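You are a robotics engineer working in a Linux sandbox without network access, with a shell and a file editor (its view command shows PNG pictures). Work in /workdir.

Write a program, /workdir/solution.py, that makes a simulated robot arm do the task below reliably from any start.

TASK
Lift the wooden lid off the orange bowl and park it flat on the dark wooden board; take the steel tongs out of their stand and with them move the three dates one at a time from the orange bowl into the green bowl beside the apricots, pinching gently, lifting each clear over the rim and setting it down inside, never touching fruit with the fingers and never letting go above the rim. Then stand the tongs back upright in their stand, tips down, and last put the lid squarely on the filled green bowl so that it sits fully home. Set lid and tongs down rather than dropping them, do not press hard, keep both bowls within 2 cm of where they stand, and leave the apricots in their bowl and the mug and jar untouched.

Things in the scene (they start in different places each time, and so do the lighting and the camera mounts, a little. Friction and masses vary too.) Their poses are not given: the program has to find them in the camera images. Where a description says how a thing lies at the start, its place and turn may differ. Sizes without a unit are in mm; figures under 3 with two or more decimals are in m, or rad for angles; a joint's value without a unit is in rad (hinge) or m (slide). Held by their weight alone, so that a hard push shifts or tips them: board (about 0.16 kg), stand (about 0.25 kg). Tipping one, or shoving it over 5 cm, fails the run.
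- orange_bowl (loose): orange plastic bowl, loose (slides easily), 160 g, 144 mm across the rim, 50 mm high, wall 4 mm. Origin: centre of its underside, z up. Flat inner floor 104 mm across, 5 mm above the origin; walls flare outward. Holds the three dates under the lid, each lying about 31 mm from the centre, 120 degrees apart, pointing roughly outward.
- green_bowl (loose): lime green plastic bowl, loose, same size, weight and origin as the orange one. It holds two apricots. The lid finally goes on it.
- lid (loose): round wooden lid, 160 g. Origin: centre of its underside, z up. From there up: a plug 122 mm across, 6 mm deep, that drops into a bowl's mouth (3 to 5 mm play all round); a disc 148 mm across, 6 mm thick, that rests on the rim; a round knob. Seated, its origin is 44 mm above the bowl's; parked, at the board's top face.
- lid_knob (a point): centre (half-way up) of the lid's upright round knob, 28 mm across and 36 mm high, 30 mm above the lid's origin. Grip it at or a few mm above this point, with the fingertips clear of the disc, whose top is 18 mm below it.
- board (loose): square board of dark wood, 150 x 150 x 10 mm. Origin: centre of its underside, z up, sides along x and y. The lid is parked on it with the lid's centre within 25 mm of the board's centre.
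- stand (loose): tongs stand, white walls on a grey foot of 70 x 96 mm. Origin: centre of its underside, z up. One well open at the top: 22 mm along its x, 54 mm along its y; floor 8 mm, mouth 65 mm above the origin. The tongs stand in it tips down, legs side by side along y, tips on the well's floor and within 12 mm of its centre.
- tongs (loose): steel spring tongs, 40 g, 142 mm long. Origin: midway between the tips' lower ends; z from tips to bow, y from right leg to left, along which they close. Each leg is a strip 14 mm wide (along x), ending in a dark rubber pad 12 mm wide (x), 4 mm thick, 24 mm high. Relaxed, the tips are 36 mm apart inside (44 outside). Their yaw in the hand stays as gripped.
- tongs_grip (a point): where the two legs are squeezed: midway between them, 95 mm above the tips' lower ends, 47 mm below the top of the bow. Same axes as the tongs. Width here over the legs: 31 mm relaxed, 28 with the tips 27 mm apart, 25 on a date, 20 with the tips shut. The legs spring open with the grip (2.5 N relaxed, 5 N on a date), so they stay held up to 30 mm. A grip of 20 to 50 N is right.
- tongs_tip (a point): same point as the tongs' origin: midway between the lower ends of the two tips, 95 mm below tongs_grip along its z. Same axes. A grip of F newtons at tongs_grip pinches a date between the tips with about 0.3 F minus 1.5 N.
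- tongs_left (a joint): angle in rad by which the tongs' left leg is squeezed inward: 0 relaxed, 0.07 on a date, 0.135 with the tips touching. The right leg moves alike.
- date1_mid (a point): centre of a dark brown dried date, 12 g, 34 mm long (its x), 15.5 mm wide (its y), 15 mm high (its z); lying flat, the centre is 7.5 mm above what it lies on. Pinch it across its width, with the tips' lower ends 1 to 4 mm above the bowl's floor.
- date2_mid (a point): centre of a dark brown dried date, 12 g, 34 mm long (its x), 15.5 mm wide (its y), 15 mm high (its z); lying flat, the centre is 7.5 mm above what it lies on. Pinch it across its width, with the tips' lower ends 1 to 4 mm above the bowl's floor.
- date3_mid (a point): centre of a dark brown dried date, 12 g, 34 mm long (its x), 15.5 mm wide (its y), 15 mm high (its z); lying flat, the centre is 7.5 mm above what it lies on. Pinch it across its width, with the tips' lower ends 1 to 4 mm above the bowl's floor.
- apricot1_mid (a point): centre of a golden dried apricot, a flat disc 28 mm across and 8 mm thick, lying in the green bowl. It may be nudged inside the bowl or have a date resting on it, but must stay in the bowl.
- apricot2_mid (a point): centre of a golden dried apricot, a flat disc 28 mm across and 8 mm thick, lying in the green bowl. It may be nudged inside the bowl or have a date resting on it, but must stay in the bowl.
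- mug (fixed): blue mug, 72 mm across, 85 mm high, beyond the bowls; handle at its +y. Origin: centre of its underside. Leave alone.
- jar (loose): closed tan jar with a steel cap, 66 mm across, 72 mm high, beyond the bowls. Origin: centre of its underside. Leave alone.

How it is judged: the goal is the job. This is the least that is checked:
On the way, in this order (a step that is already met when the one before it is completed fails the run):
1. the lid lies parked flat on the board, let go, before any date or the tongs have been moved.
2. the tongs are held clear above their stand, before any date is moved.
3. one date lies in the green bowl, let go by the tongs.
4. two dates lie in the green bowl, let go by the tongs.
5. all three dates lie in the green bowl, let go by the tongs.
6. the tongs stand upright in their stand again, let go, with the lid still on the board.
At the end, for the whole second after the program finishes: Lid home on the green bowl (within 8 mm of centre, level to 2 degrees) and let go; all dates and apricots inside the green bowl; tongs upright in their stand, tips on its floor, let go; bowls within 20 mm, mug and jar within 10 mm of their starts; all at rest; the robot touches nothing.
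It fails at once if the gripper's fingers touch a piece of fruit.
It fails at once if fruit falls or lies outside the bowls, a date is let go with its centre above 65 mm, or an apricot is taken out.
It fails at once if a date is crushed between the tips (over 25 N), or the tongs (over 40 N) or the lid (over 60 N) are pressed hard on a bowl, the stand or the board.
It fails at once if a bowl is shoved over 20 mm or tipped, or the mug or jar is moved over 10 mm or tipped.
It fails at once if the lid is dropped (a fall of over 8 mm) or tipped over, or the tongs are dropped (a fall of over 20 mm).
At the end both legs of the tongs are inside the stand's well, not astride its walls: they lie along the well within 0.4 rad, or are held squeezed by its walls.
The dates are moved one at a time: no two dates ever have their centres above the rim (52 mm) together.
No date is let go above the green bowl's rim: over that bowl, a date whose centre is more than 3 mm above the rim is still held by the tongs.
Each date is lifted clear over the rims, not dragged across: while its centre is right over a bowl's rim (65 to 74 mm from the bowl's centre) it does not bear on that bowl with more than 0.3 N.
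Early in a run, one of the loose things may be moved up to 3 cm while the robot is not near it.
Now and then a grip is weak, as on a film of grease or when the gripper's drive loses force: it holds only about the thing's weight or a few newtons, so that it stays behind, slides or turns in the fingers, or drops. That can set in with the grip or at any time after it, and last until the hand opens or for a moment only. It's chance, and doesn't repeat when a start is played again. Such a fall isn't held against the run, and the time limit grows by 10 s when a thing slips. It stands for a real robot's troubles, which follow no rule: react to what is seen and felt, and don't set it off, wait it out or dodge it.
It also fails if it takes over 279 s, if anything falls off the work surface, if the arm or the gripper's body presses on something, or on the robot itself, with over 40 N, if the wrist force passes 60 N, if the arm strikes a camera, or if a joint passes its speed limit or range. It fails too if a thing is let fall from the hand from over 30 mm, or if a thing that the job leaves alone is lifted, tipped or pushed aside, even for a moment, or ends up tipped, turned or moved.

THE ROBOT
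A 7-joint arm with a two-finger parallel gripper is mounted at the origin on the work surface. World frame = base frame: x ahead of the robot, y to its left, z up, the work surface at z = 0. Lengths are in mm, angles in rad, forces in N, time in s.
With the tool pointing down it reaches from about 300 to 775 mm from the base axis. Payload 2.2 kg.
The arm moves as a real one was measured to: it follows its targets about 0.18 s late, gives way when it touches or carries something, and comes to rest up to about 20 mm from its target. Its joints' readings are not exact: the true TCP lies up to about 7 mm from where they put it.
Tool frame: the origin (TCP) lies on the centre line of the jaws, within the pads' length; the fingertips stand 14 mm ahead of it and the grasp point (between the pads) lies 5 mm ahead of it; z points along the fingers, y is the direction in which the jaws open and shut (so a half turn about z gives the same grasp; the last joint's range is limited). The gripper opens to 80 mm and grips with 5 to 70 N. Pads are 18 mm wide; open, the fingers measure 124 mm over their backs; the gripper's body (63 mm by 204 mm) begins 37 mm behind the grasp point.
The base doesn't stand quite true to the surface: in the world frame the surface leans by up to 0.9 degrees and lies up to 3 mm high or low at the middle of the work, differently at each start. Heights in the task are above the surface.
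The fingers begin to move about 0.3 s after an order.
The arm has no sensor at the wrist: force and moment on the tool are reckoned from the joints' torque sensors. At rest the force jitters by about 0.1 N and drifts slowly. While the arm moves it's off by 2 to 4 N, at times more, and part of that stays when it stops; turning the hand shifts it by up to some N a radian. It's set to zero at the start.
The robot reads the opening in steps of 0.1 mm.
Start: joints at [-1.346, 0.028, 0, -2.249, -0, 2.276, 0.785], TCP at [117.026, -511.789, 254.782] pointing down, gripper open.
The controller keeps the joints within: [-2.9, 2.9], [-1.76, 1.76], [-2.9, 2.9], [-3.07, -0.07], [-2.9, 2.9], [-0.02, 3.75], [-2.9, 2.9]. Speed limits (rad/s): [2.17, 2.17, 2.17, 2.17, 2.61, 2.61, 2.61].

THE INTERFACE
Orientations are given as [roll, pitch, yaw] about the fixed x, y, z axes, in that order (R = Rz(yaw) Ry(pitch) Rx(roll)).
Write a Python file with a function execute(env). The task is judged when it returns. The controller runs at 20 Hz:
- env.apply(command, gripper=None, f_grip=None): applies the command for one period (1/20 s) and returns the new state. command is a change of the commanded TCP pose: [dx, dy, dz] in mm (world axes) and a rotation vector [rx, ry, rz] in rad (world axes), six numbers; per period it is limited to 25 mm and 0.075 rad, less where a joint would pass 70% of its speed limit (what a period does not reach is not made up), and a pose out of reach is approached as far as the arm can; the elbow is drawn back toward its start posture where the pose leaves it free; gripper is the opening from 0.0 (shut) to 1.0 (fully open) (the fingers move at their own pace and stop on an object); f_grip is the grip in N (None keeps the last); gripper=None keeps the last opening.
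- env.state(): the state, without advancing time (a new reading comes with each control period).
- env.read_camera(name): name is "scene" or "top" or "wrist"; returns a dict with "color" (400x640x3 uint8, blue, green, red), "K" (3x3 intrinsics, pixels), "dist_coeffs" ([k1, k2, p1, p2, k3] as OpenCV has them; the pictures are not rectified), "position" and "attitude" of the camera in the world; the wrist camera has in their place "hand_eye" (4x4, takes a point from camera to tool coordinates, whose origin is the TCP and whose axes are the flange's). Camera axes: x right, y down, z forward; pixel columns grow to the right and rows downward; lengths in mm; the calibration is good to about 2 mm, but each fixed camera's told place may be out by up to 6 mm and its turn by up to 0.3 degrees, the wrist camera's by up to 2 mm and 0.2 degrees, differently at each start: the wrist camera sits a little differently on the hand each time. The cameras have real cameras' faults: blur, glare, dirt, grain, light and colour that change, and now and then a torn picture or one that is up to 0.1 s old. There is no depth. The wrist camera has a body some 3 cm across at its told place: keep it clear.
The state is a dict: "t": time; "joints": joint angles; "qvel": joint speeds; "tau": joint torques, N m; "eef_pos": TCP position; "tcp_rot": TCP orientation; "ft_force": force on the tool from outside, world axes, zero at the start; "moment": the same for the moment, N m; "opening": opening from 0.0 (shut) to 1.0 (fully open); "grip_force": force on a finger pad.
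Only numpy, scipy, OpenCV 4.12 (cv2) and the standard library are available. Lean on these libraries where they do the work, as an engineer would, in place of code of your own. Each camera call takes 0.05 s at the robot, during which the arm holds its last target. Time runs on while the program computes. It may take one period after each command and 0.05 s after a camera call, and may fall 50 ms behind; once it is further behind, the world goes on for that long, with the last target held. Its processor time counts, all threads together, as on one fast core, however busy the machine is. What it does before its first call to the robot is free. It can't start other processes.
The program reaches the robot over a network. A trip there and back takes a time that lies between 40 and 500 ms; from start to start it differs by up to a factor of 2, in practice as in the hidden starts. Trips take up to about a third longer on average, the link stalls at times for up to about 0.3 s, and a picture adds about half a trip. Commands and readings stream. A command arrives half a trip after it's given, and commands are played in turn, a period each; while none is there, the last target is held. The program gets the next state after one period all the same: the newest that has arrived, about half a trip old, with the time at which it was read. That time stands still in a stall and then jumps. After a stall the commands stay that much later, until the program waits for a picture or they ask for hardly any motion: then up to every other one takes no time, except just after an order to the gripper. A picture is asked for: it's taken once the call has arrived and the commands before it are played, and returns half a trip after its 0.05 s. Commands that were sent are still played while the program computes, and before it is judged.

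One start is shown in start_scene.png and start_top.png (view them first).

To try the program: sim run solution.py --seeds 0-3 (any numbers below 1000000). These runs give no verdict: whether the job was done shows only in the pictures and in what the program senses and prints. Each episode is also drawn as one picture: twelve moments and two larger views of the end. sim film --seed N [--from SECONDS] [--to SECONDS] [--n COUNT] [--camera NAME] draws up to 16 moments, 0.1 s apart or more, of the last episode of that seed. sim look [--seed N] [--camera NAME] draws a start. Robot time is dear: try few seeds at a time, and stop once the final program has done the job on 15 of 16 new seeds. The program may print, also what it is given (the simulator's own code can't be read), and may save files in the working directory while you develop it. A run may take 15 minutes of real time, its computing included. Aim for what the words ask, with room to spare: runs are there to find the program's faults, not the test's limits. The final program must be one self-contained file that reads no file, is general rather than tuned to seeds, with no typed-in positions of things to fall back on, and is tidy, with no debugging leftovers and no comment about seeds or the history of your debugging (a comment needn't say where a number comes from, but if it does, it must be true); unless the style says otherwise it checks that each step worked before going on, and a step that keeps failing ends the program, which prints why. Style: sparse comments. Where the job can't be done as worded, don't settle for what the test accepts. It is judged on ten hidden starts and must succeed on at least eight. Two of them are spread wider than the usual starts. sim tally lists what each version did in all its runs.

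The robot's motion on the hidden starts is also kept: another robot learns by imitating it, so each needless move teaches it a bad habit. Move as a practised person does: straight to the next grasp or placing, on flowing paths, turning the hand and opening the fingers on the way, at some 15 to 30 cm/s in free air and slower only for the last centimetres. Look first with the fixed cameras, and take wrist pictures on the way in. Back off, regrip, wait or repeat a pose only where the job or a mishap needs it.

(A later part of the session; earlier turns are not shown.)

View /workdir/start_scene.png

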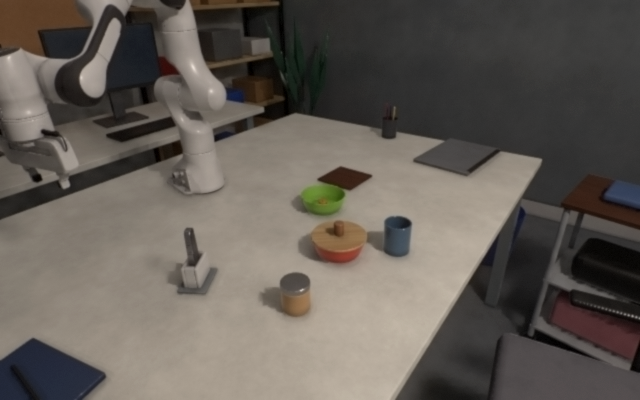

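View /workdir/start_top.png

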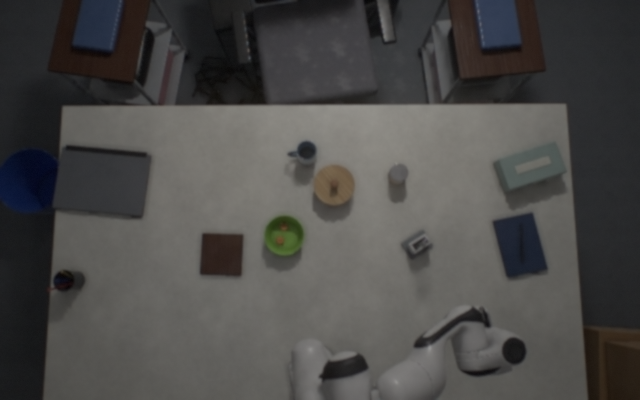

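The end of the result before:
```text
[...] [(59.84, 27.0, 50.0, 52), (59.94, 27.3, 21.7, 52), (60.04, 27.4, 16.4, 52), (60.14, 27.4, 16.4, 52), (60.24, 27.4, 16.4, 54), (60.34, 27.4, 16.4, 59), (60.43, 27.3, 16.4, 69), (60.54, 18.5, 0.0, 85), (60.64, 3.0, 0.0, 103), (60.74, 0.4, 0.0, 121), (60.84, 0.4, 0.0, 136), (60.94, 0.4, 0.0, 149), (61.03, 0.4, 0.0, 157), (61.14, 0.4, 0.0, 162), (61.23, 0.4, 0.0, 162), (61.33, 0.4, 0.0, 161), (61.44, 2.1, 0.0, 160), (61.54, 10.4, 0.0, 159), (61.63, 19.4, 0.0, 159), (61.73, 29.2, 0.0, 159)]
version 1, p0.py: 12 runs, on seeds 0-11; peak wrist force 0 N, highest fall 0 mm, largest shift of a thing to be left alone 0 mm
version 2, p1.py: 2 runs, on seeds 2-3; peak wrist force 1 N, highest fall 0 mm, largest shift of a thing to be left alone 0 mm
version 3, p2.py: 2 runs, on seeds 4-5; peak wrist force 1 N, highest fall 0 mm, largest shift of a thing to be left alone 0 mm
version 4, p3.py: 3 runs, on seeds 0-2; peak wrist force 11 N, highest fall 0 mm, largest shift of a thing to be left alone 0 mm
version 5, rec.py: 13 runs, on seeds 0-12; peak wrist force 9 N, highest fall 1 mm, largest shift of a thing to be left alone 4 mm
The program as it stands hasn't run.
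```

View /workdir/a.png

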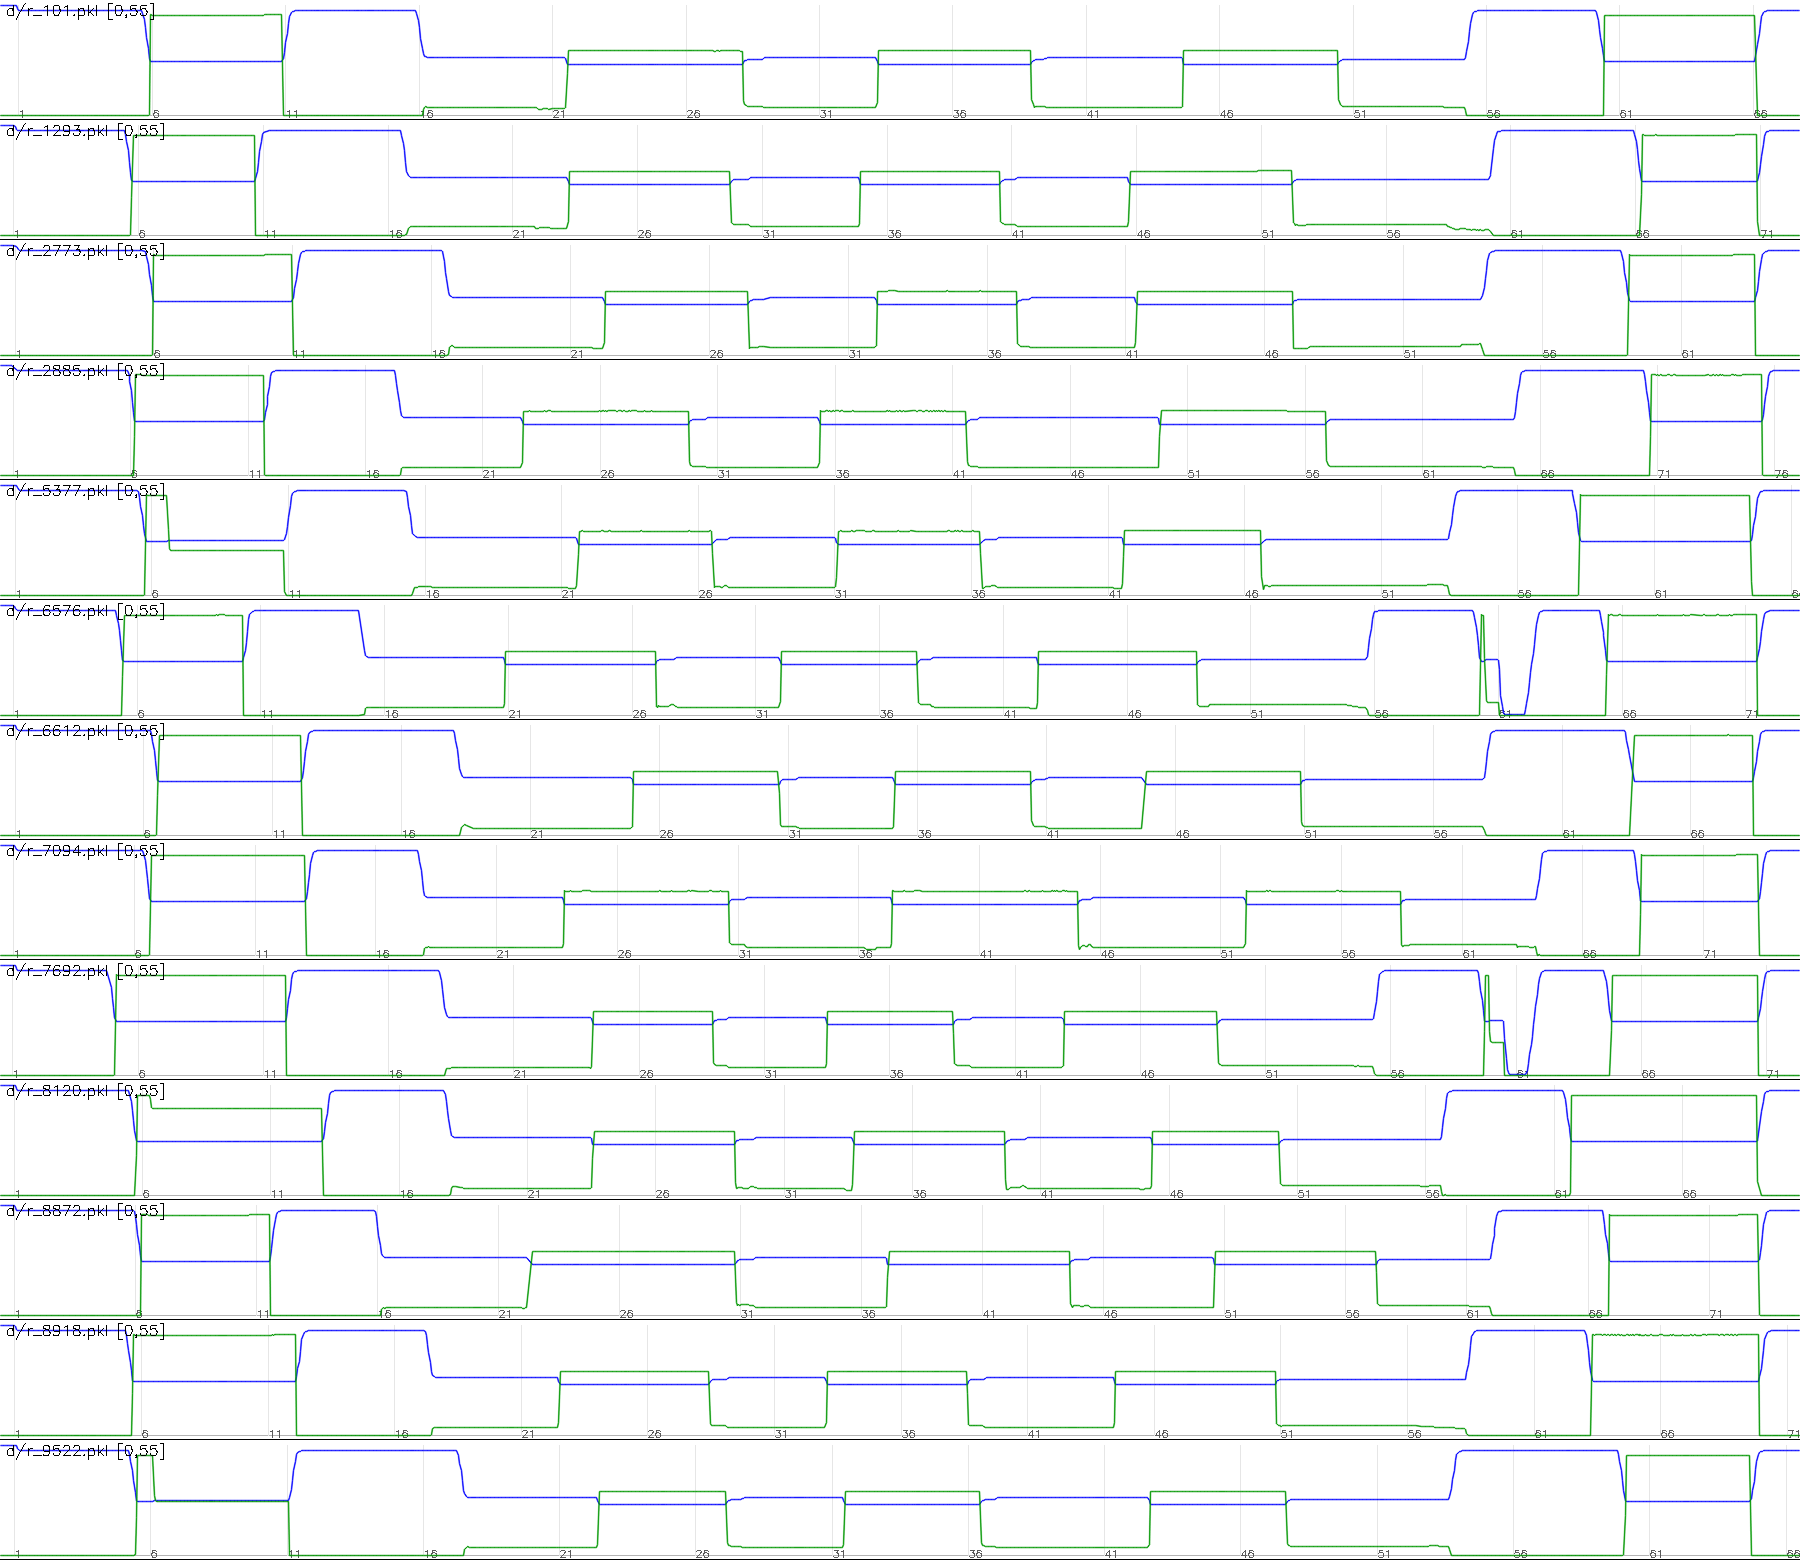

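```bash
cd /workdir; cat > t13.py <<'E'
from u import *
from solution import *
import glob
np.set_printoptions(precision=1,suppress=True,linewidth=170)
for f in sorted(glob.glob('d/r_*.pkl')):
    log,pics,_=pickle.load(open(f,'rb'));v=View(*pics[0][1:3]);o=Overview(v,START_TCP);g=o.green_bowl()
    grid_ = {0: span(15, 3), 1: span(15, 3), 3: span(0.75, 0.11)}
    print(f,[[round(float(v.search(v.shade, BOARD, np.r_[at, 0], grid_, 0.8, c)[0]),2) for _, at in o.blobs(-o.grey, 72, 100, 10, 3)] for c in (.2,.1)])
    print('   top',[a for a,s in find_apricots(v,g)])
    for k in (6,8,10):
        v=View(*pics[k][1:3]);tip=log[pics[k][3]-1][3][1];hide_tongs(v,tip);v.hide(v.in_world(box(19, 9, -12, 2) + tip));g=find_disc(v,v.green,RIM,g)
        print('   ',g,sorted([(a.round(1).tolist(),round(float(s),2)) for a,s in find_apricots(v,g)]))
E
python3 t13.py
```

```text
d/r_101.pkl [[0.81, 0.13, 0.19], [0.97, 0.23, 0.27]]
   top [array([-37.5,  -6.2]), array([17.5,  7.5])]
    [ 442.2 -260.2    2.4] [([-35.0, -7.5], 0.28), ([17.5, 6.2], 0.3)]
    [ 442.2 -259.4    2.1] [([-36.2, -10.0], 0.09), ([17.5, 2.5], 0.26)]
    [ 442.8 -260.1    2.8] [([-35.0, -7.5], 0.26), ([18.8, 5.0], 0.29)]
d/r_1293.pkl [[0.96, 0.3, 0.41], [1.0, 0.43, 0.48]]
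   top [array([-38.8, -11.2]), array([  1.2, -36.2])]
    [ 454.2 -419.4    2.4] [([-35.0, -11.2], 0.3), ([2.5, -35.0], 0.32)]
    [ 452.9 -418.9    2.4] [([-35.0, -11.2], 0.26), ([3.8, -36.2], 0.27)]
    [ 452.2 -420.4    2.5] [([-33.8, -11.2], 0.16), ([2.5, -35.0], 0.23)]
d/r_2773.pkl [[0.91, 0.16, 0.25], [1.0, 0.28, 0.37]]
   top [array([-17.5, -30. ]), array([ 2.5, 18.8])]
    [543.3 292.6   3. ] [([-16.2, -28.8], 0.3), ([2.5, 17.5], 0.31)]
    [543.1 296.3   4.1] [([-15.0, -31.2], 0.23), ([5.0, 17.5], 0.2)]
    [546.  295.9   3.9] [([-16.2, -31.2], 0.22), ([5.0, 17.5], 0.21)]
d/r_2885.pkl [[0.91, 0.18, 0.36], [1.0, 0.31, 0.41]]
   top [array([-36.2,   3.8]), array([ 0. , 31.2])]
    [ 423.1 -394.9    5.1] [([-33.8, 6.2], 0.16), ([2.5, 31.2], 0.2)]
    [ 424.  -394.8    4.9] [([2.5, 28.8], 0.24), ([28.8, 0.0], 0.08)]
    [ 423.2 -395.3    5.3] [([-33.8, 6.2], 0.2), ([1.2, 30.0], 0.24)]
d/r_5377.pkl [[0.9, 0.28, 0.28], [0.99, 0.41, 0.46]]
   top [array([-30. ,  11.2]), array([  1.2, -18.8])]
    [378.7 405.7   5.8] [([-28.8, 12.5], 0.36), ([0.0, -17.5], 0.26)]
    [382.5 405.7   6.2] [([-30.0, 12.5], 0.36), ([-1.2, -18.8], 0.29)]
    [381.  408.7   5.4] [([-30.0, 11.2], 0.35), ([0.0, -17.5], 0.28)]
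d/r_6576.pkl [[0.79, 0.24, 0.17], [0.97, 0.37, 0.27]]
   top [array([-31.2, -10. ]), array([21.2,  8.8])]
    [ 521.4 -421.9   -3.1] [([-30.0, -10.0], 0.3), ([20.0, 7.5], 0.38)]
    [ 522.2 -419.3   -2.6] [([-31.2, -11.2], 0.27), ([21.2, 7.5], 0.29)]
    [ 523.7 -419.7   -2.2] [([-32.5, -11.2], 0.27), ([21.2, 7.5], 0.27)]
d/r_6612.pkl [[0.76, 0.29, 0.19], [0.96, 0.39, 0.28]]
   top [array([30. , 16.2]), array([-13.8,  31.3])]
    [514.2 100.5  -4. ] [([-12.5, 32.5], 0.3), ([28.8, 16.2], 0.29)]
    [512.8 102.   -4.4] [([-11.2, 31.3], 0.28), ([30.0, 16.2], 0.31)]
    [512.8 103.6  -4.5] [([-12.5, 31.2], 0.3), ([30.0, 15.0], 0.32)]
d/r_7094.pkl [[0.88, 0.23, 0.19], [0.99, 0.36, 0.33]]
   top [array([-13.8, -32.5]), array([23.8,  7.5])]
    [ 321.1 -313.3    1.7] [([-12.5, -27.5], 0.58), ([23.8, 7.5], 0.64)]
    [ 321.6 -314.7    2.5] [([-15.0, -28.8], 0.58), ([22.5, 7.5], 0.59)]
    [ 323.3 -313.3    1.9] [([-12.5, -30.0], 0.48), ([25.0, 7.5], 0.53)]
d/r_7692.pkl [[0.92, 0.23, 0.24], [1.0, 0.35, 0.34]]
   top [array([ 6.2, 26.2]), array([  6.2, -33.8])]
    [ 373.  -290.    -4.4] [([5.0, 23.8], 0.24), ([6.2, -35.0], 0.3)]
    [ 371.8 -291.5   -4.5] [([5.0, 23.8], 0.29), ([6.2, -35.0], 0.3)]
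    [ 372.6 -291.1   -4.3] [([5.0, 23.8], 0.26), ([6.2, -35.0], 0.29)]
d/r_8120.pkl [[0.93, 0.21, 0.3], [1.0, 0.31, 0.47]]
   top [array([-10., -30.]), array([11.2, 13.8])]
    [505.1 394.2   4.6] [([-10.0, -28.8], 0.49), ([12.5, 12.5], 0.59)]
    [503.9 394.4   4.5] [([11.2, 12.5], 0.65), ([27.5, -18.8], 0.21)]
    [505.  394.4   4.2] [([-8.8, -28.8], 0.68), ([12.5, 12.5], 0.8)]
d/r_8872.pkl [[0.55, 0.23, 0.16], [0.83, 0.33, 0.28]]
   top [array([ 12.5, -32.5]), array([35., 10.])]
    [ 562.  -385.6    2.3] [([13.8, -31.2], 0.28), ([35.0, 8.8], 0.29)]
    [ 562.1 -383.2    1.8] [([13.8, -31.2], 0.28), ([35.0, 8.8], 0.28)]
    [ 563.4 -382.6    2.2] [([12.5, -32.5], 0.29), ([33.8, 7.5], 0.26)]
d/r_8918.pkl [[0.89, 0.16, 0.33], [0.99, 0.3, 0.4]]
   top [array([-12.5, -31.2]), array([-5. , 21.2])]
    [ 512.2 -425.5    4.3] [([-10.0, -31.2], 0.28), ([-5.0, 20.0], 0.11)]
    [ 513.5 -426.     3.7] [([-11.2, -31.2], 0.31), ([-5.0, 20.0], 0.27)]
    [ 512.  -425.2    4.3] [([-11.2, -32.5], 0.22), ([-3.8, 21.2], 0.22)]
d/r_9522.pkl [[0.9, 0.48, 0.22], [0.99, 0.68, 0.35]]
   top [array([ -1.2, -16.2]), array([10. , 33.8])]
    [467.9 156.    1.3] [([-18.8, -32.5], 0.15), ([12.5, 33.8], 0.62)]
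    [469.9 153.    0.5] [([10.0, 33.8], 0.67), ([32.5, 1.2], 0.32)]
    [467.9 156.8   0.2] [([0.0, -16.2], 0.65), ([12.5, 32.5], 0.64)]
```

```bash
cd /workdir; python3 - <<'E'
from ed import *
sub('''    """What the hand held is no longer held."""
''','''    """What the hand held is no longer held."""

    def __init__(self, place):
        super().__init__()
        self.place = place
''')
sub('''        self.order, self.held = (None, None), None
''','''        self.order, self.held = (None, None), None
        self.readings = deque([self.state] * 4, maxlen=4)
''')
sub('''        self.order = (None, None)

    def follow''','''        self.order = (None, None)
        if self.state["t"] > self.readings[-1]["t"]:
            self.readings.append(self.state)

    def follow''')
between("    def grip(self","    def sideways",'''    def fingers_stopped(self):
        return FULL_OPENING * np.ptp([state["opening"] for state in self.readings][-3:]) < 0.35

    def at_rest(self):
        return np.ptp([state["eef_pos"][2] for state in self.readings]) < 0.3

''')
between("    def lower(self","    def let_go",'''    def lower(self, goal, lined_up, grip=None):
        """Descends to a pose. A grip is ordered ahead of arrival, because the fingers are slow to start."""
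        path = self.descent(np.array(goal, float), lined_up, 125)
        self.follow(path[:-4])
        if grip:
            self.fingers(*grip)
        self.follow(path[-4:] - path[-5])

    def set_down(self, goal, lined_up, doubt=4.5):
        """Lowers until the held thing stands, and returns how far above the goal that was.

        The arm is soft, so aiming `doubt` below the goal presses with only a few newtons.
        """
        goal = np.array(goal, float)
        quick = self.descent(goal + [0, 0, doubt, 0], lined_up - doubt, 130)
        path = overlay((0, quick), (len(quick) - 8, vertical(-2 * doubt, 15 + 2 * doubt)))
        near = np.argmax(self.pose[2] + path[:, 2] < goal[2] + doubt + 4)
        self.follow(path[:near])
        self.touching = True
        self.follow(path[near:] - path[near - 1])
        for _ in range(6):
            self.wait_for(self.at_rest, 25)
            if self.where()[2] - self.pose[2] > 2:
                return self.where()[2] - goal[2]
            self.follow(vertical(-3, 15))
        raise Failed("nothing to set down on")

''')
sub('''    def edges(self''','''    def sees(self, points):
        return sample(self.visible, self.project(points)) > 0

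    def edges(self''') if 0 else None
sub("def find_disc(view, image, model, guess, reach=48):\n    _, pose = view.search(image, model, guess, {0: span(reach, 3), 1: span(reach, 3), 2: span(7, 7)}, 4, 0.2)",
    "def find_disc(view, image, model, guess, reach):\n    _, pose = view.search(image, model, guess, {0: span(reach, 3), 1: span(reach, 3), 2: span(7, 7)}, 4, 0.2)")
between("def find_stand(view","def find_standing_tongs",'''def find_fallen_lid(view, guess):
    """Pose and slope of a lid that may lie on something, or lean on it."""
    def leaning(pose):
        return LID(np.zeros(3)) @ rotation([-pose[4], pose[3], 0]) + pose[:3]

    wood = np.minimum(view.red, np.maximum(view.image[..., 1] - view.image[..., 0], 0) * 2)
    fits = []
    for height in (0, 15, 30, 45, 60):
        _, pose = view.search(wood, LID, guess + [0, 0, height], {0: span(120, 5), 1: span(120, 5), 2: [0]}, 5, 0.2)
        fits.append(view.fit(wood, leaning, np.r_[pose, 0, 0], [10, 10, 10, 0.1, 0.1], (16, 10, 6, 3), 0.08))
    share, pose = max(fits, key=lambda found: found[0])
    return (pose[:3], pose[3:]) if share > 0.5 else None


def find_stand(view, guess, reach, height_doubt=8.0):
    grid = {0: span(reach, 2), 1: span(reach, 2), 3: span(0.07 + reach / 200, 0.07)}
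    _, pose = view.search(view.shade, STAND, guess, grid, 2.5, 0.3)
    share, pose = view.fit(view.grey, stand_mouth, np.r_[pose, 0], [10, 10, height_doubt, 0.2, 0.1], (6, 4, 3), 0.08)
    return pose[:4] if share > 0.45 else None


''')
sub("def find_apricots(",'''def find_stray_date(view, centre, reach):
    (pose, score), = view.ovals(np.clip(-view.shade, -0.3, 1.2), centre + [0, 0, 7.5], reach, 17, 7.75, 1)
    return pose if score > 0.3 else None


def find_apricots(''')
between("def held_tongs(view):","        x, out, height",'''def held_tongs(view, on_date=False):
    """Edge model of the tongs in the hand; its pose is the tips' midpoint in the tool frame."""
    def model(tip):
        lever = max(HINGE_HEIGHT - tip[2] + PAD_CONTACT, 8) / HINGE_HEIGHT
        half_gap = np.clip(HINGE_HALF_WIDTH - 4 + (view.opening / 2 - HINGE_HALF_WIDTH) / lever, 0, 18)
        half_gap = 7.5 if on_date else half_gap
''')
sub("np.r_[at, 0], grid, 0.8, 0.2)","np.r_[at, 0], grid, 0.8, 0.12)")
sub("72, 100, 10, 3)), 0.35, 110)","72, 100, 10, 4)), 0.45, 110)")
sub("def roomy_yaw(pose, pos, obstacles):","def roomy_yaw(pose, pos, yaws, obstacles):")
sub("max(easiest_yaw(pose, pos), key=lambda yaw: room(yaw) // 4)","max(hand_yaws(pose, pos, yaws), key=lambda yaw: room(yaw) // 4)")
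s=open('solution.py').read().replace('easiest_yaw','hand_yaws')
s=s[:s.index("FINGERTIPS = ")]+'''FINGERTIPS = np.array([0, 0, 14.0])
HAND_OPEN = 52.0
LID_IN_HAND, LID_WEIGHT, LID_GRIP, LID_SEAT = 38.0, 1.6, 50.0, np.array([0, 0, 44])
# The tongs are gripped a little above their grip point, so that the bow clears the gripper's body.
TONGS_IN_HAND, TONGS_WEIGHT, TONGS_GRIP = 113.5, 0.4, 32.0
TONGS_WIDE, TONGS_NARROW, TONGS_SHUT, ON_DATE = 28.7, 27.5, 22.5, (24.2, 27.0)
WELL_FLOOR, BOWL_FLOOR, PINCH_HEIGHT = 8.0, 5.0, 3.0
OVER_THINGS, OVER_TONGS = 98.0, 168.0
TRIES = 4


class Job:
    def __init__(self, env):
        self.arm = Arm(env)
        self.arm.work_with(FINGERTIPS)
        self.tongs_in_stand, self.tips_seen, self.tongs_shifted = True, False, False
        self.dates_left, self.dates_placed = [], []
        self.date_lost_at, self.stray_date, self.pinch_height = None, None, None
        self.lid_seen, self.lid_yaws = False, None

    def run(self):
        self.survey()
        self.move_lid(self.park_lid)
        self.move_dates()
        self.move_lid(self.close_bowl)

    def note(self, text):
        print(f"{self.arm.state['t']:5.1f} s  {text}")

    def see(self, what, find):
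        """Looks with the wrist camera until find() gives a result, changing the viewpoint a little each time."""
        for attempt in range(TRIES):
            if attempt:
                self.note(f"{what} not recognised, looking again")
                back = yawed(np.array([-8, 0, 8]), self.arm.pose[3])
                self.arm.travel(self.arm.pose + np.r_[back, 0], 0)
            found = find(self.arm.look())
            if found is not None:
                return found
        raise Failed(f"cannot find {what}")

    def survey(self):
        for attempt in range(TRIES):
            view = self.arm.look("top")
            overview = Overview(view, self.arm.where())
            try:
                self.green, self.board, self.orange = overview.green_bowl(), overview.board(), overview.lid()
                self.mug, self.stand = overview.mug(), overview.stand()
                break
            except Failed:
                if attempt == TRIES - 1:
                    raise
        self.lid = self.orange + LID_SEAT
        self.apricots = [at for at, _ in find_apricots(view, self.green)]

    def table_height(self, pos):
        known = np.array([self.orange, self.green, self.stand[:3], self.board[:3]])
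        weights = 1 / (cdist([pos[:2]], known[:, :2])[0] ** 2 + 1)
        return np.average(known[:, 2], weights=weights)

    def travel(self, goal, radius, slack=8.0):
        """Moves the work point, which has things within `radius` around it, over whatever lies in the way."""
        path = np.linspace(self.arm.pose[:2], goal[:2], 60)
        by_tongs = self.tongs_in_stand and cdist(path, [self.stand[:2]]).min() < radius + 65
        clear = (OVER_TONGS if by_tongs else OVER_THINGS) + max(self.table_height(path[0]), self.table_height(goal))
        self.arm.travel(goal, clear, slack)

    def release(self, clear_at):
        self.arm.let_go(HAND_OPEN, clear_at)
        self.arm.work_with(FINGERTIPS)

    # The lid

    def lid_yaw(self, pos, yaws=None):
        return roomy_yaw(self.arm.pose, pos, yaws, [(self.stand, 35), (self.mug, 55)])

    def move_lid(self, put):
        for _ in range(TRIES):
            try:
                self.take_lid()
                if put():
                    return
            except Slipped as slip:
                self.note("the lid slipped")
                self.release(0)
                self.find_lid_again(slip.place)
        raise Failed("the lid could not be moved")

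    def take_lid(self):
        arm = self.arm
        arm.fingers(HAND_OPEN, LID_GRIP)
        if self.lid_yaws is None:
            yaw = self.lid_yaw(self.lid)
            self.travel(np.r_[self.lid + [0, 0, 125], yaw], 50, 4)
            lid = self.see("the lid", lambda view: find_disc(view, view.red, LID, self.lid, 54))
            if not self.lid_seen:
                # The overhead camera's error is much the same for everything it saw.
                for thing in (self.orange, self.green, self.board, self.stand, self.mug):
                    thing[:3] += lid - self.lid
            self.lid, self.lid_seen = lid, True
            self.note(f"DBG lid {lid.round(1)} green {self.green.round(1)} stand {self.stand.round(1)}")
        else:
            yaw, self.lid_yaws = self.lid_yaw(self.lid, self.lid_yaws), None
        arm.work_with([0, 0, LID_IN_HAND])
        arm.lower(np.r_[self.lid, yaw], 45, grip=(0, LID_GRIP))
        if not arm.wait_for(lambda: arm.opening < 31 and arm.fingers_stopped(), 40) or arm.opening < 24:
            raise Slipped(self.lid)
        arm.held, arm.load = lambda: arm.opening > 22, LID_WEIGHT
        self.note("lid gripped")

    def find_lid_again(self, lost_at):
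        below = np.r_[lost_at[:2], self.table_height(lost_at)]
        self.travel(np.r_[below + [0, 0, 190], self.lid_yaw(below)], 50, 4)
        self.lid, slope = self.see("the fallen lid", lambda view: find_fallen_lid(view, below))
        self.note(f"DBG fallen lid {self.lid.round(1)} {slope.round(2)}")
        # Jaws that close along a leaning lid's slope bring it level.
        leaning = np.linalg.norm(slope) > 0.08
        self.lid_yaws = azimuth(slope) + np.array([-np.pi, np.pi]) / 2 if leaning else span(3.1, 0.1)

    def hover_with_lid(self, pos, yaws=None):
        """Stops a little short of pos, where the wrist camera sees past the lid."""
        yaw = self.lid_yaw(pos, yaws)
        self.travel(np.r_[pos[:3] + yawed(np.array([-25, 0, OVER_THINGS]), yaw), yaw], 76)
        return yaw

    def measure_lid(self, view):
        """Finds the lid in the hand, and blanks it out of the view."""
        def model(at):
            return view.in_world(LID(np.zeros(3)) * [1, -1, -1] + at)

        nominal = np.array([0, 0, LID_IN_HAND])
        _, at = view.search(view.red, model, nominal, {0: span(8, 1), 1: span(4, 1), 2: np.arange(-6, 23, 2)}, 4, 0.2)
        share, at = view.fit(view.red, model, at, [5, 5, 5], (10, 5, 4), 0.08)
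        self.note(f"DBG lid in hand {at.round(1)} {share:.2f}")
        if share > 0.35:
            self.arm.work_with(at)
        view.hide(view.in_world(np.vstack([circle(77.5, -12), circle(77.5, -6)]) + self.arm.point))

    def park_lid(self):
        def find(view):
            self.measure_lid(view)
            grid = {0: span(42, 2), 1: span(42, 2), 3: span(0.24, 0.08)}
            _, pose = view.search(view.shade, BOARD, self.board, grid, 2.5, 0.3)
            share, pose = view.fit(view.shade, BOARD, pose, [4, 4, 0.01, 0.1], (6, 4), 0.2)
            sides = sample(view.visible, view.edges(BOARD, pose)[0]).reshape(2, 2, -1).sum((0, 2))
            self.note(f"DBG board {(pose - self.board).round(2)} {share:.2f} {sides}")
            return pose if share > 0.5 and sides.min() >= 3 else None

        # With a corner of the board ahead, two of its sides show past the lid.
        corners = np.add.outer(self.board[3] + np.pi / 4 + np.arange(4) * np.pi / 2, span(0.2, 0.1)).ravel()
        yaw = self.hover_with_lid(self.board, corners)
        self.board = self.see("the board", find)
        rest = self.arm.set_down(np.r_[self.board[:3] + [0, 0, 10], yaw], 65, doubt=9)
        self.lid = self.arm.where()
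        if rest > 20:
            raise Failed("something is in the lid's way")
        self.board[2] = self.lid[2] - 10
        self.release(36)
        self.note("lid parked")
        self.note(f"DBG rest {rest:.1f}")
        return True

    def close_bowl(self):
        def find(view):
            self.measure_lid(view)
            _, pose = view.search(view.green, RIM, self.green, {0: span(18, 1), 1: span(18, 1), 2: [0]}, 2.5, 0.2)
            share, pose = view.fit(view.green, RIM, pose, [3, 3, 0.3], (6, 3), 0.1)
            self.note(f"DBG green {(pose - self.green).round(2)} {share:.2f}")
            return pose if share > 0.5 else None

        arm = self.arm
        for _ in range(TRIES):
            yaw = self.hover_with_lid(self.green)
            self.green = self.see("the green bowl", find)
            seat = self.green + LID_SEAT
            if arm.set_down(np.r_[seat, yaw], 20) < 3.5:
                break
            self.note("the lid is not home")
            arm.touching = False
        else:
            raise Failed("the lid does not go home")
        self.release(36)
        arm.travel(arm.pose + [0, 0, 85, 0], 0)
        self.lid = self.see("the lid", lambda view: find_disc(view, view.red, LID, seat, 18))
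        off_centre = np.linalg.norm((self.lid - seat)[:2])
        self.note(f"lid on the green bowl, {off_centre:.1f} mm from where it was aimed")
        return off_centre < 7 and self.lid[2] - seat[2] < 4

    # The tongs

    def holding_tongs(self):
        return self.arm.state["grip_force"] > 0.8 and self.arm.opening > 18

    def holding_date(self):
        return ON_DATE[0] < self.arm.opening < ON_DATE[1] and self.holding_tongs()

    def squeeze(self):
        arm = self.arm
        arm.fingers(0, TONGS_GRIP)
        return arm.wait_for(lambda: arm.opening < ON_DATE[1] and arm.fingers_stopped(), 40)

    def relax(self):
        arm = self.arm
        arm.fingers(TONGS_WIDE, TONGS_GRIP)
        arm.wait_for(lambda: arm.opening > TONGS_WIDE - 0.5 and arm.fingers_stopped(), 30)

    def take_tongs(self):
        def find(view):
            stand = find_stand(view, self.stand, 44)
            tongs = None if stand is None else find_standing_tongs(view, stand)
            return None if tongs is None else (stand, tongs)

        arm = self.arm
        self.stand[3] = jaw_yaw(arm.pose, self.stand, self.stand[3])
        self.travel(self.stand + [0, 0, 205, 0], 50, 4)
        self.stand, tongs = self.see("the tongs in their stand", find)
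        arm.work_with([0, 0, TONGS_IN_HAND])
        arm.lower(tongs, 45, grip=(TONGS_WIDE, TONGS_GRIP))
        arm.hold(3)
        stand = find_stand(arm.look(), self.stand, 6)
        self.note(f"DBG stand {self.stand.round(2)} tongs {(tongs - self.stand).round(2)} near {None if stand is None else (stand - self.stand).round(2)}")
        if stand is not None and abs(stand[2] - self.stand[2]) < 5:
            self.stand = stand
        if not arm.wait_for(lambda: self.holding_tongs() and arm.fingers_stopped(), 40):
            raise Slipped(tongs[:3])
        arm.work_with([0, 0, tool_pose(arm.state)[0][2] - self.stand[2] - WELL_FLOOR])
        arm.held, arm.load = self.holding_tongs, TONGS_WEIGHT
        self.tongs_in_stand = self.tips_seen = self.tongs_shifted = False
        self.note("tongs gripped")
        self.note(f"DBG {arm.point.round(1)} {arm.state['grip_force']:.1f}")

    def measure_tips(self, view):
        """Updates where the tips are in the hand, and blanks the tongs out of the view."""
        tip, on_date = self.arm.point, self.pinch_height is not None
        model, leeway = held_tongs(view, on_date), 2.4 if self.tips_seen else 4.8
        (near, start), (far, moved) = (
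            view.search(view.shade, model, tip, {0: span(reach, 0.6), 1: span(4.8, 0.6), 2: [0]}, 1.2, 0.4)
            for reach in (leeway, 24))
        shifted = far > max(0.42, near + 0.08)
        share, fitted = view.fit(view.shade, model, moved if shifted else start, [3, 3, 0.01], (3, 3), 0.25)
        self.note(f"DBG tips near {near:.2f} far {far:.2f} {moved.round(1)} fit {share:.2f} {fitted.round(1)}")
        if share > 0.55 and (shifted or not on_date):
            self.arm.work_with(fitted)
            self.tips_seen = True
            if shifted:
                self.note("the tongs have shifted in the hand")
                self.tongs_shifted = True
        hide_tongs(view, self.arm.point)

    def measure_slide(self):
        """The shut legs taper, so the opening on them tells how far the tongs have slid down."""
        arm = self.arm
        if self.squeeze():
            taper = 2 * (HINGE_HALF_WIDTH - 4) / HINGE_HEIGHT
            slide = np.clip((arm.opening - TONGS_SHUT) / taper, -3, 22)
            self.note(f"DBG slide {arm.opening:.2f} {slide:.1f}")
            arm.work_with([0, arm.point[1], 112 + slide])
        self.relax()
        self.tips_seen = False

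    def return_tongs(self):
        def find(view):
            self.measure_tips(view)
            return find_stand(view, self.stand, 12, 0.3)

        arm = self.arm
        self.stand[3] = jaw_yaw(arm.pose, self.stand, self.stand[3])
        for _ in range(TRIES):
            self.travel(self.stand + [0, 0, OVER_THINGS + 2, 0], 25, 12)
            self.stand = self.see("the stand", find)
            if self.tongs_shifted:
                self.measure_slide()
                self.stand = self.see("the stand", find)
            rest = arm.set_down(self.stand + [0, 0, WELL_FLOOR, 0], 68)
            self.note(f"DBG rest {rest:.1f}")
            if rest < 10:
                break
            self.note("the tongs are not on the well's floor")
            arm.touching = False
        else:
            raise Failed("the tongs do not go into their stand")
        self.release(40)
        self.tongs_in_stand = True
        self.note("tongs in their stand")

    # The dates

    def move_dates(self):
        mishaps = 0
        while len(self.dates_placed) < 3 or not self.tongs_in_stand:
            try:
                if self.tongs_in_stand:
                    self.take_tongs()
                elif len(self.dates_placed) == 3 or self.tongs_shifted:
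                    self.return_tongs()
                elif self.date_lost_at is not None:
                    self.find_lost_date()
                elif self.pick_date():
                    self.place_date()
                else:
                    mishaps += 1
            except Slipped as slip:
                mishaps += 1
                self.recover(slip.place)
            if mishaps > 2 * TRIES:
                raise Failed("the grip keeps failing")

    def recover(self, lost_at):
        arm = self.arm
        arm.held, weak = None, arm.opening > ON_DATE[1]
        if self.pinch_height is not None:
            self.date_lost_at, self.pinch_height = lost_at, None
        self.relax()
        if self.holding_tongs():
            self.note("the date slipped")
            arm.held = self.holding_tongs
            self.tongs_shifted |= weak
        else:
            self.note("the tongs slipped")
            self.release(0)
            self.tongs_in_stand = True

    def hover_with_tongs(self, aim, yaw, height=66):
        self.arm.fingers(TONGS_WIDE, TONGS_GRIP)
        leaving_stand = np.linalg.norm((self.arm.pose - self.stand)[:2]) < 30
        self.travel(np.r_[aim[:2], aim[2] + height, yaw], 25, 3 if leaving_stand else 12)

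    def hover_over_bowl(self, bowl):
        """Stops short of a bowl's centre, where the tongs hide none of its floor."""
        yaw = hand_yaws(self.arm.pose, bowl)[0]
        self.hover_with_tongs(bowl + yawed(np.array([-18, 0, 0]), yaw), yaw)

    def dates_in_orange(self, view):
        self.measure_tips(view)
        bowl = find_disc(view, view.red, RIM, self.orange, 24)
        if bowl is None:
            return None
        self.orange = bowl
        return find_dates(view, bowl, view.red, 3 - len(self.dates_placed))

    def dates_in_green(self, view):
        self.measure_tips(view)
        bowl = find_disc(view, view.green, RIM, self.green, 45)
        if bowl is None:
            return None
        self.green = bowl
        for at, _ in find_apricots(view, bowl):
            view.hide(circle(15, 11) + bowl + [*at, 0])
        return find_dates(view, bowl, view.green, len(self.dates_placed) + 1)

    def find_lost_date(self):
        def in_orange():
            self.hover_over_bowl(self.orange)
            self.dates_left = self.see("the orange bowl", self.dates_in_orange)
            return len(self.dates_left) + len(self.dates_placed) == 3

        def in_green():
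            self.hover_over_bowl(self.green)
            dates = self.see("the green bowl", self.dates_in_green)
            if len(dates) <= len(self.dates_placed):
                return False
            self.dates_placed = [np.r_[date[:2] - self.green[:2], date[3]] for date in dates]
            return True

        def on_table():
            yaw = hand_yaws(self.arm.pose, below)[0]
            self.hover_with_tongs(below + yawed(np.array([-30, 0, 0]), yaw), yaw, 190)
            self.stray_date = self.stray_in(self.arm.look(), below, 150)
            return self.stray_date is not None

        below = np.r_[self.date_lost_at[:2], self.table_height(self.date_lost_at)]
        places = [(np.linalg.norm(below - self.orange), in_orange), (np.linalg.norm(below - self.green), in_green),
                  (75, on_table)]
        if not any(search() for _, search in sorted(places, key=lambda place: place[0])):
            raise Failed("cannot find the date that slipped")
        self.note(f"DBG lost date {self.dates_placed} {self.stray_date}")
        self.date_lost_at = None

    def stray_in(self, view, centre, reach):
        hide_tongs(view, self.arm.point)
        for thing, radius, height in ((self.orange, 73, 50), (self.green, 73, 50), (self.mug, 50, 85)):
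            view.hide(np.vstack([circle(radius - 15, 0), circle(radius, height)]) + thing)
        for thing, shape in ((self.board, box(80, 80, 0, 25)), (self.stand, box(37, 50, 0, 65))):
            view.hide(yawed(shape, thing[3]) + thing[:3])
        return find_stray_date(view, centre, reach)

    def pick_date(self):
        def turn_to(date):
            return abs(jaw_yaw(arm.pose, date, date[3]) - arm.pose[3])

        def hover_over(date):
            self.hover_with_tongs(date, jaw_yaw(arm.pose, date, date[3]), 54)

        arm = self.arm
        if self.stray_date is not None:
            hover_over(self.stray_date)
            date = self.see("the fallen date", lambda view: self.stray_in(view, self.stray_date[:3] - [0, 0, 7.5], 25))
        else:
            if self.dates_left:
                hover_over(min(self.dates_left, key=turn_to))
            else:
                self.hover_over_bowl(self.orange)
            self.dates_left = self.see("the dates", lambda view: self.dates_in_orange(view) or None)
            self.dates_left.sort(key=lambda date: np.linalg.norm((date - arm.pose)[:2]) + 40 * turn_to(date))
            self.note(f"DBG orange {self.orange.round(1)} dates {[(d - np.r_[self.orange, 0]).round(1).tolist() for d in self.dates_left]}")
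            if self.tongs_shifted:
                return False
            date = self.dates_left.pop(0)
        floor = date[2] - 7.5
        goal = np.r_[date[:2], floor + PINCH_HEIGHT, jaw_yaw(arm.pose, date, date[3])]
        arm.lower(goal, 22)
        arm.wait_for(lambda: np.linalg.norm(arm.where() - goal[:3]) < 2, 20)
        if not (self.squeeze() and self.holding_date()):
            self.dates_left = []
            raise Slipped(goal[:3])
        self.pinch_height, self.stray_date = arm.where()[2] - floor, None
        arm.held = self.holding_date
        self.note("date pinched")
        self.note(f"DBG {arm.opening:.1f} {(arm.where() - goal[:3]).round(1)}")
        return True

    def choose_spot(self, yaw, stay_near):
        def effort(spot):
            way = np.linalg.norm(self.green[:2] + spot[:2] - self.arm.pose[:2])
            return stay_near * way + 40 * abs(wrap(spot[2] - yaw, np.pi))

        spot = free_spot(self.apricots, self.dates_placed, 3 - len(self.dates_placed), effort)
        return spot, np.r_[self.green + [*spot[:2], BOWL_FLOOR], jaw_yaw(self.arm.pose, self.green, spot[2])]

    def place_date(self):
        def find(view):
            self.measure_tips(view)
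            view.hide(view.in_world(box(19, 9, -12, 2) + arm.point))
            bowl = find_disc(view, view.green, RIM, self.green, 45)
            if bowl is not None and not self.dates_placed:
                for at, score in find_apricots(view, bowl):
                    if score > 0.2:
                        self.apricots[cdist([at], self.apricots).argmin()] = at
            return bowl

        arm = self.arm
        _, goal = self.choose_spot(hand_yaws(arm.pose, self.green)[0], False)
        self.travel(goal + [0, 0, 68, 0], 25, 12)
        self.green = self.see("the green bowl", find)
        spot, goal = self.choose_spot(arm.pose[3], True)
        for _ in range(TRIES):
            rest = arm.set_down(goal + [0, 0, self.pinch_height, 0], 25, 9 if self.tongs_shifted else 4.5)
            self.note(f"DBG {spot.round(1)} rest {rest:.1f} green {self.green.round(1)}")
            if rest < 25:
                break
            arm.touching = False
            arm.travel(arm.pose + [0, 0, 50, 0], 0)
            self.green = self.see("the green bowl", find)
            spot, goal = self.choose_spot(arm.pose[3], False)
        else:
            raise Failed("the date does not reach the green bowl's floor")
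        arm.let_go(TONGS_NARROW, TONGS_NARROW - 0.4)
        arm.held, arm.load, self.pinch_height = self.holding_tongs, TONGS_WEIGHT, None
        self.dates_placed.append(spot)
        self.note(f"date {len(self.dates_placed)} set down")


def execute(env):
    cv2.setNumThreads(1)
    np.set_printoptions(suppress=True)  # DBG
    try:
        Job(env).run()
        print("done")
    except Failed as reason:
        print("stopped:", reason)
'''
open('solution.py','w').write(s)
E
cat > rec.py <<'E'
import sys; sys.path.insert(0,'/workdir')
import solution as S, dev, numpy as np
def execute(env,hook=None):
    env=dev.Rec(env); init=S.Arm.__init__
    def i2(a,e): init(a,e); env.tag=lambda:(a.pose.copy(),a.point.copy(),a.touching)
    S.Arm.__init__=i2
    try: S.execute(env); env.read_camera('top'); env.read_camera('scene')
    finally: env.save('r')
E
cat > inj.py <<'E'
# development only: provokes mishaps to exercise the recoveries, and measures the floor by touch
import sys; sys.path.insert(0,'/workdir')
import solution as S, rec, numpy as np
def execute(env):
    st={'lid':0,'date':0,'tongs':0,'touch':0}; step=S.Arm.step; J=[]; ji=S.Job.__init__
    def j2(j,e): ji(j,e); J.append(j)
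    S.Job.__init__=j2
    def s2(a,pose):
        j=J[0] if J else None
        if j and a.held is not None:
            if a.load==S.LID_WEIGHT and not st['lid'] and np.linalg.norm(pose[:2]-j.lid[:2])>150:
                st['lid']=1; a.fingers(40); st['n']=0; print('INJ lid',pose)
            if j.pinch_height is not None and st['date']==0 and np.linalg.norm(pose[:2]-j.orange[:2])>60:
                st['date']=1; a.fingers(28); print('INJ date table',pose)
            if j.pinch_height is not None and st['date']==1 and len(j.dates_placed)==1 and np.linalg.norm(pose[:2]-j.green[:2])<40 and pose[2]<55:
                st['date']=2; a.fingers(28); print('INJ date green',pose)
        if st['lid']==1:
            st['n']+=1
            if st['n']==4: a.fingers(0); st['lid']=2
        step(a,pose)
    S.Arm.step=s2
    rec.execute(env)
E
sim run rec.py --seeds 11,6,4 > o2.txt 2>&1 || cat o2.txt; cat o2.txt | cut -c1-170 | head -120
```

```text
seed 11: ran (66.45 s, 0.55 s of it while the program computed)
  peaks (forces smoothed over 0.04 s; joint_speed as a share of its limit): {'wrist_N': 6.16, 'joint_speed': 0.49}
  printed:
      4.5 s  DBG lid [475.1 346.2  38.4] green [510.6 108.8  -5.6] stand [ 381.5 -392.8   -5.6    0. ]
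      6.5 s  lid gripped
      9.1 s  DBG lid in hand [-1.9 -0.1 36. ] 0.98
      9.1 s  DBG board [ 0.45 17.14 -0.    0.04] 0.90 [ 9 13]
     12.8 s  lid parked
     12.8 s  DBG rest -0.6
     17.9 s  DBG stand [ 379.03 -402.83   -3.37    0.02] tongs [-1.18  0.04  8.    0.02] near [-0.36  0.38  0.07 -0.01]
     18.2 s  tongs gripped
     18.2 s  DBG [  0.    0.  112.7] 6.1
     22.6 s  DBG tips near 0.37 far 0.37 [  0.    0.6 112.7] fit 0.68 [ -0.1   0.6 112.7]
     22.6 s  DBG orange [478.6 341.3  -6. ] dates [[-21.2, -27.5, 12.5, 1.7], [-11.2, 27.5, 12.5, 1.2], [28.8, -3.8, 12.5, 2.6]]
     24.5 s  date pinched
     24.5 s  DBG 25.2 [ 0.7  0.8 -0. ]
     26.8 s  DBG tips near 0.62 far 0.62 [ -0.1   0.6 112.7] fit 0.83 [  0.1   0.4 112.7]
     28.6 s  DBG [0.  0.  1.3] rest -1.4 green [514.1 100.5  -4. ]
     29.1 s  date 1 set down
     31.8 s  DBG tips near 0.43 far 0.43 [ -0.1   0.6 112.7] fit 0.72 [  0.1   0.3 112.7]
     31.8 s  DBG orange [478.1 341.2  -5.4] dates [[-11.2, 27.5, 12.5, 1.2], [28.8, -3.8, 12.5, 2.6]]
     33.4 s  date pinched
     33.4 s  DBG 25.2 [ 0.3  0.3 -1. ]
     36.0 s  DBG tips near 0.63 far 0.63 [  0.1   0.3 112.7] fit 0.88 [  0.4   0.2 112.7]
     37.6 s  DBG [-31.    0.    0.5] rest -0.5 green [513.2 101.1  -4.4]
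     38.3 s  date 2 set down
     41.0 s  DBG tips near 0.47 far 0.47 [  0.1   0.3 112.7] fit 0.71 [  0.1   0.6 112.7]
     41.0 s  DBG orange [475.8 345.6  -5.8] dates [[28.8, -3.8, 12.5, 2.7]]
     42.7 s  date pinched
     42.7 s  DBG 25.2 [ 0.1  0.2 -1. ]
     45.3 s  DBG tips near 0.60 far 0.60 [  0.1   0.  112.7] fit 0.86 [  0.2   0.3 112.7]
     47.0 s  DBG [ 21.9 -21.9   2.1] rest -1.1 green [513.4 105.5  -4.1]
     47.5 s  date 3 set down
     50.7 s  DBG tips near 0.73 far 0.73 [  0.7   0.6 112.7] fit 1.00 [  0.6   0.2 112.7]
     52.6 s  DBG rest -0.2
     53.3 s  tongs in their stand
     57.0 s  DBG lid [686.4  19.2   9. ] green [513.4 105.5  -4.1] stand [ 378.3 -403.4   -3.1    0. ]
     58.9 s  lid gripped
     60.9 s  DBG lid in hand [-1.9  0.4 37.3] 0.92
     60.9 s  DBG green [-0.71 -5.03 -0.04] 1.00
     64.8 s  lid on the green bowl, 1.8 mm from where it was aimed
    done
    saved d/r_6612.pkl
seed 6: ran (71.88 s, 0.66 s of it while the program computed)
  peaks (forces smoothed over 0.04 s; joint_speed as a share of its limit): {'wrist_N': 5.31, 'joint_speed': 0.34}
  printed:
      4.3 s  DBG lid [604.9 170.7  49.6] green [ 429.2 -394.1    5.6] stand [542.6 402.5   5.6   0.4]
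      6.2 s  lid gripped
      8.5 s  DBG lid in hand [-2.4 -0.  37.8] 0.88
      8.5 s  DBG board [19.86 -2.39 -0.    0.04] 0.90 [11 11]
     11.8 s  lid parked
     11.8 s  DBG rest -1.3
     17.1 s  DBG stand [541.51 403.86   6.62   0.35] tongs [ 0.77 -1.11  8.    0.01] near [ 0.05 -3.27 -2.13 -0.  ]
     17.4 s  tongs gripped
     17.4 s  DBG [  0.    0.  114.7] 3.7
     20.1 s  DBG tips near 0.44 far 0.44 [ -3.    1.2 114.7] fit 0.75 [ -2.9   1.5 114.7]
     20.1 s  DBG orange [603.5 169.6   4.4] dates [[25.0, -10.0, 12.5, 2.6], [-3.8, 30.0, 12.5, 0.9], [-27.5, -18.8, 12.5, 1.4]]
     22.4 s  date pinched
     22.4 s  DBG 25.3 [ 0.8 -0.  -0.5]
     26.2 s  DBG tips near 0.55 far 0.55 [ -2.9   0.9 114.7] fit 0.77 [ -2.9   1.  114.7]
     27.9 s  DBG [ -8.  -29.9   1.8] rest -0.5 green [ 423.8 -394.6    4.8]
     28.5 s  date 1 set down
     32.6 s  DBG tips near 0.41 far 0.41 [ -2.9   1.5 114.7] fit 0.71 [ -3.3   1.5 114.7]
     32.6 s  DBG orange [603.2 168.    3.8] dates [[-3.8, 30.0, 12.5, 0.9], [-28.8, -17.5, 12.5, 1.4]]
     34.3 s  date pinched
     34.3 s  DBG 25.3 [0.8 0.6 0. ]
     38.1 s  DBG tips near 0.67 far 0.67 [ -2.7   0.9 114.7] fit 0.84 [ -3.    0.9 114.7]
     39.8 s  DBG [29.9  8.   2.9] rest -2.3 green [ 422.9 -395.2    5.3]
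     40.3 s  date 2 set down
     44.0 s  DBG tips near 0.57 far 0.57 [ -2.7   1.5 114.7] fit 0.81 [ -3.4   1.4 114.7]
     44.0 s  DBG orange [604.6 167.9   3.6] dates [[-27.5, -20.0, 12.5, 1.4]]
     45.7 s  date pinched
     45.7 s  DBG 25.3 [ 0.5  0.5 -0.3]
     49.5 s  DBG tips near 0.60 far 0.60 [ -2.8   0.8 114.7] fit 0.77 [ -3.    0.6 114.7]
     51.2 s  DBG [ 21.9 -21.9   0.3] rest -2.3 green [ 423.3 -395.6    5.5]
     51.6 s  date 3 set down
     56.0 s  DBG tips near 0.77 far 0.77 [ -2.8   1.4 114.7] fit 1.00 [ -2.7   1.3 114.7]
     57.8 s  DBG rest -0.8
     58.5 s  tongs in their stand
     62.1 s  DBG lid [ 513.5 -150.5   14.9] green [ 423.3 -395.6    5.5] stand [541.8 402.6   4.8   0.3]
     64.0 s  lid gripped
     66.2 s  DBG lid in hand [-0.7  0.  37.5] 0.88
     66.2 s  DBG green [ 1.19  0.36 -0.03] 1.00
     70.3 s  lid on the green bowl, 0.6 mm from where it was aimed
    done
    saved d/r_2885.pkl
seed 4: ran (68.8 s, 0.69 s of it while the program computed)
  peaks (forces smoothed over 0.04 s; joint_speed as a share of its limit): {'wrist_N': 8.36, 'joint_speed': 0.35}
  printed:
      3.6 s  DBG lid [ 665.7 -138.4   45.9] green [ 511.6 -425.2    1.9] stand [645.2 218.2   1.9   2.9]
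      5.6 s  lid gripped
      9.1 s  DBG lid in hand [-2.4 -0.3 36.7] 0.83
      9.1 s  DBG board [16.45 -2.27 -0.   -0.05] 0.96 [12 12]
     12.5 s  lid parked
     12.5 s  DBG rest 0.4
     16.7 s  DBG stand [643.25 221.27   1.29  -0.26] tongs [ 0.32 -0.03  8.    0.02] near [-0.8  -0.29 -1.09  0.01]
     17.1 s  tongs gripped
     17.1 s  DBG [  0.    0.  114.5] 3.9
     20.0 s  DBG tips near 0.41 far 0.41 [ -2.4   0.  114.5] fit 0.56 [ -2.3  -0.5 114.5]
     20.0 s  DBG orange [ 665.  -138.9    1.2] dates [[-31.2, 1.2, 12.5, 2.9], [18.8, 22.5, 12.5, 2.1], [10.0, -30.0, 12.5, 0.9]]
     22.0 s  date pinched
     22.0 s  DBG 25.3 [ 0.   0.2 -0.6]
     24.6 s  DBG tips near 0.67 far 0.67 [ -1.7  -0.5 114.5] fit 0.80 [ -2.3   0.1 114.5]
     26.2 s  DBG [29.9  8.   2.6] rest -1.3 green [ 512.1 -425.5    4.3]
     26.8 s  date 1 set down
     29.6 s  DBG tips near 0.53 far 0.53 [ -2.3   0.1 114.5] fit 0.65 [ -2.3   0.9 114.5]
     29.6 s  DBG orange [ 665.  -137.9    1.3] dates [[18.8, 22.5, 12.5, 2.1], [10.0, -30.0, 12.5, 0.9]]
     31.3 s  date pinched
     31.3 s  DBG 25.3 [ 0.2  0.7 -0.5]
     34.3 s  DBG tips near 0.71 far 0.71 [ -2.3  -0.3 114.5] fit 0.94 [ -2.2  -0.1 114.5]
     36.0 s  DBG [-31.    0.    1.6] rest -0.3 green [ 513.7 -425.7    3.6]
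     36.8 s  date 2 set down
     41.0 s  DBG tips near 0.51 far 0.51 [ -2.9   0.3 114.5] fit 0.61 [ -2.3  -0.7 114.5]
     41.0 s  DBG orange [ 664.1 -139.7    1.3] dates [[10.0, -30.0, 12.5, 0.9]]
     42.8 s  date pinched
     42.8 s  DBG 25.3 [ 0.3  0.4 -0.1]
     45.8 s  DBG tips near 0.59 far 0.59 [ -1.7  -0.1 114.5] fit 0.82 [ -2.1  -0.2 114.5]
     47.5 s  DBG [ 21.9 -21.9   2.6] rest -1.3 green [ 511.9 -425.4    4.3]
     48.1 s  date 3 set down
     51.9 s  DBG tips near 0.75 far 0.75 [ -1.7  -0.1 114.5] fit 1.00 [ -1.9   0.2 114.5]
```

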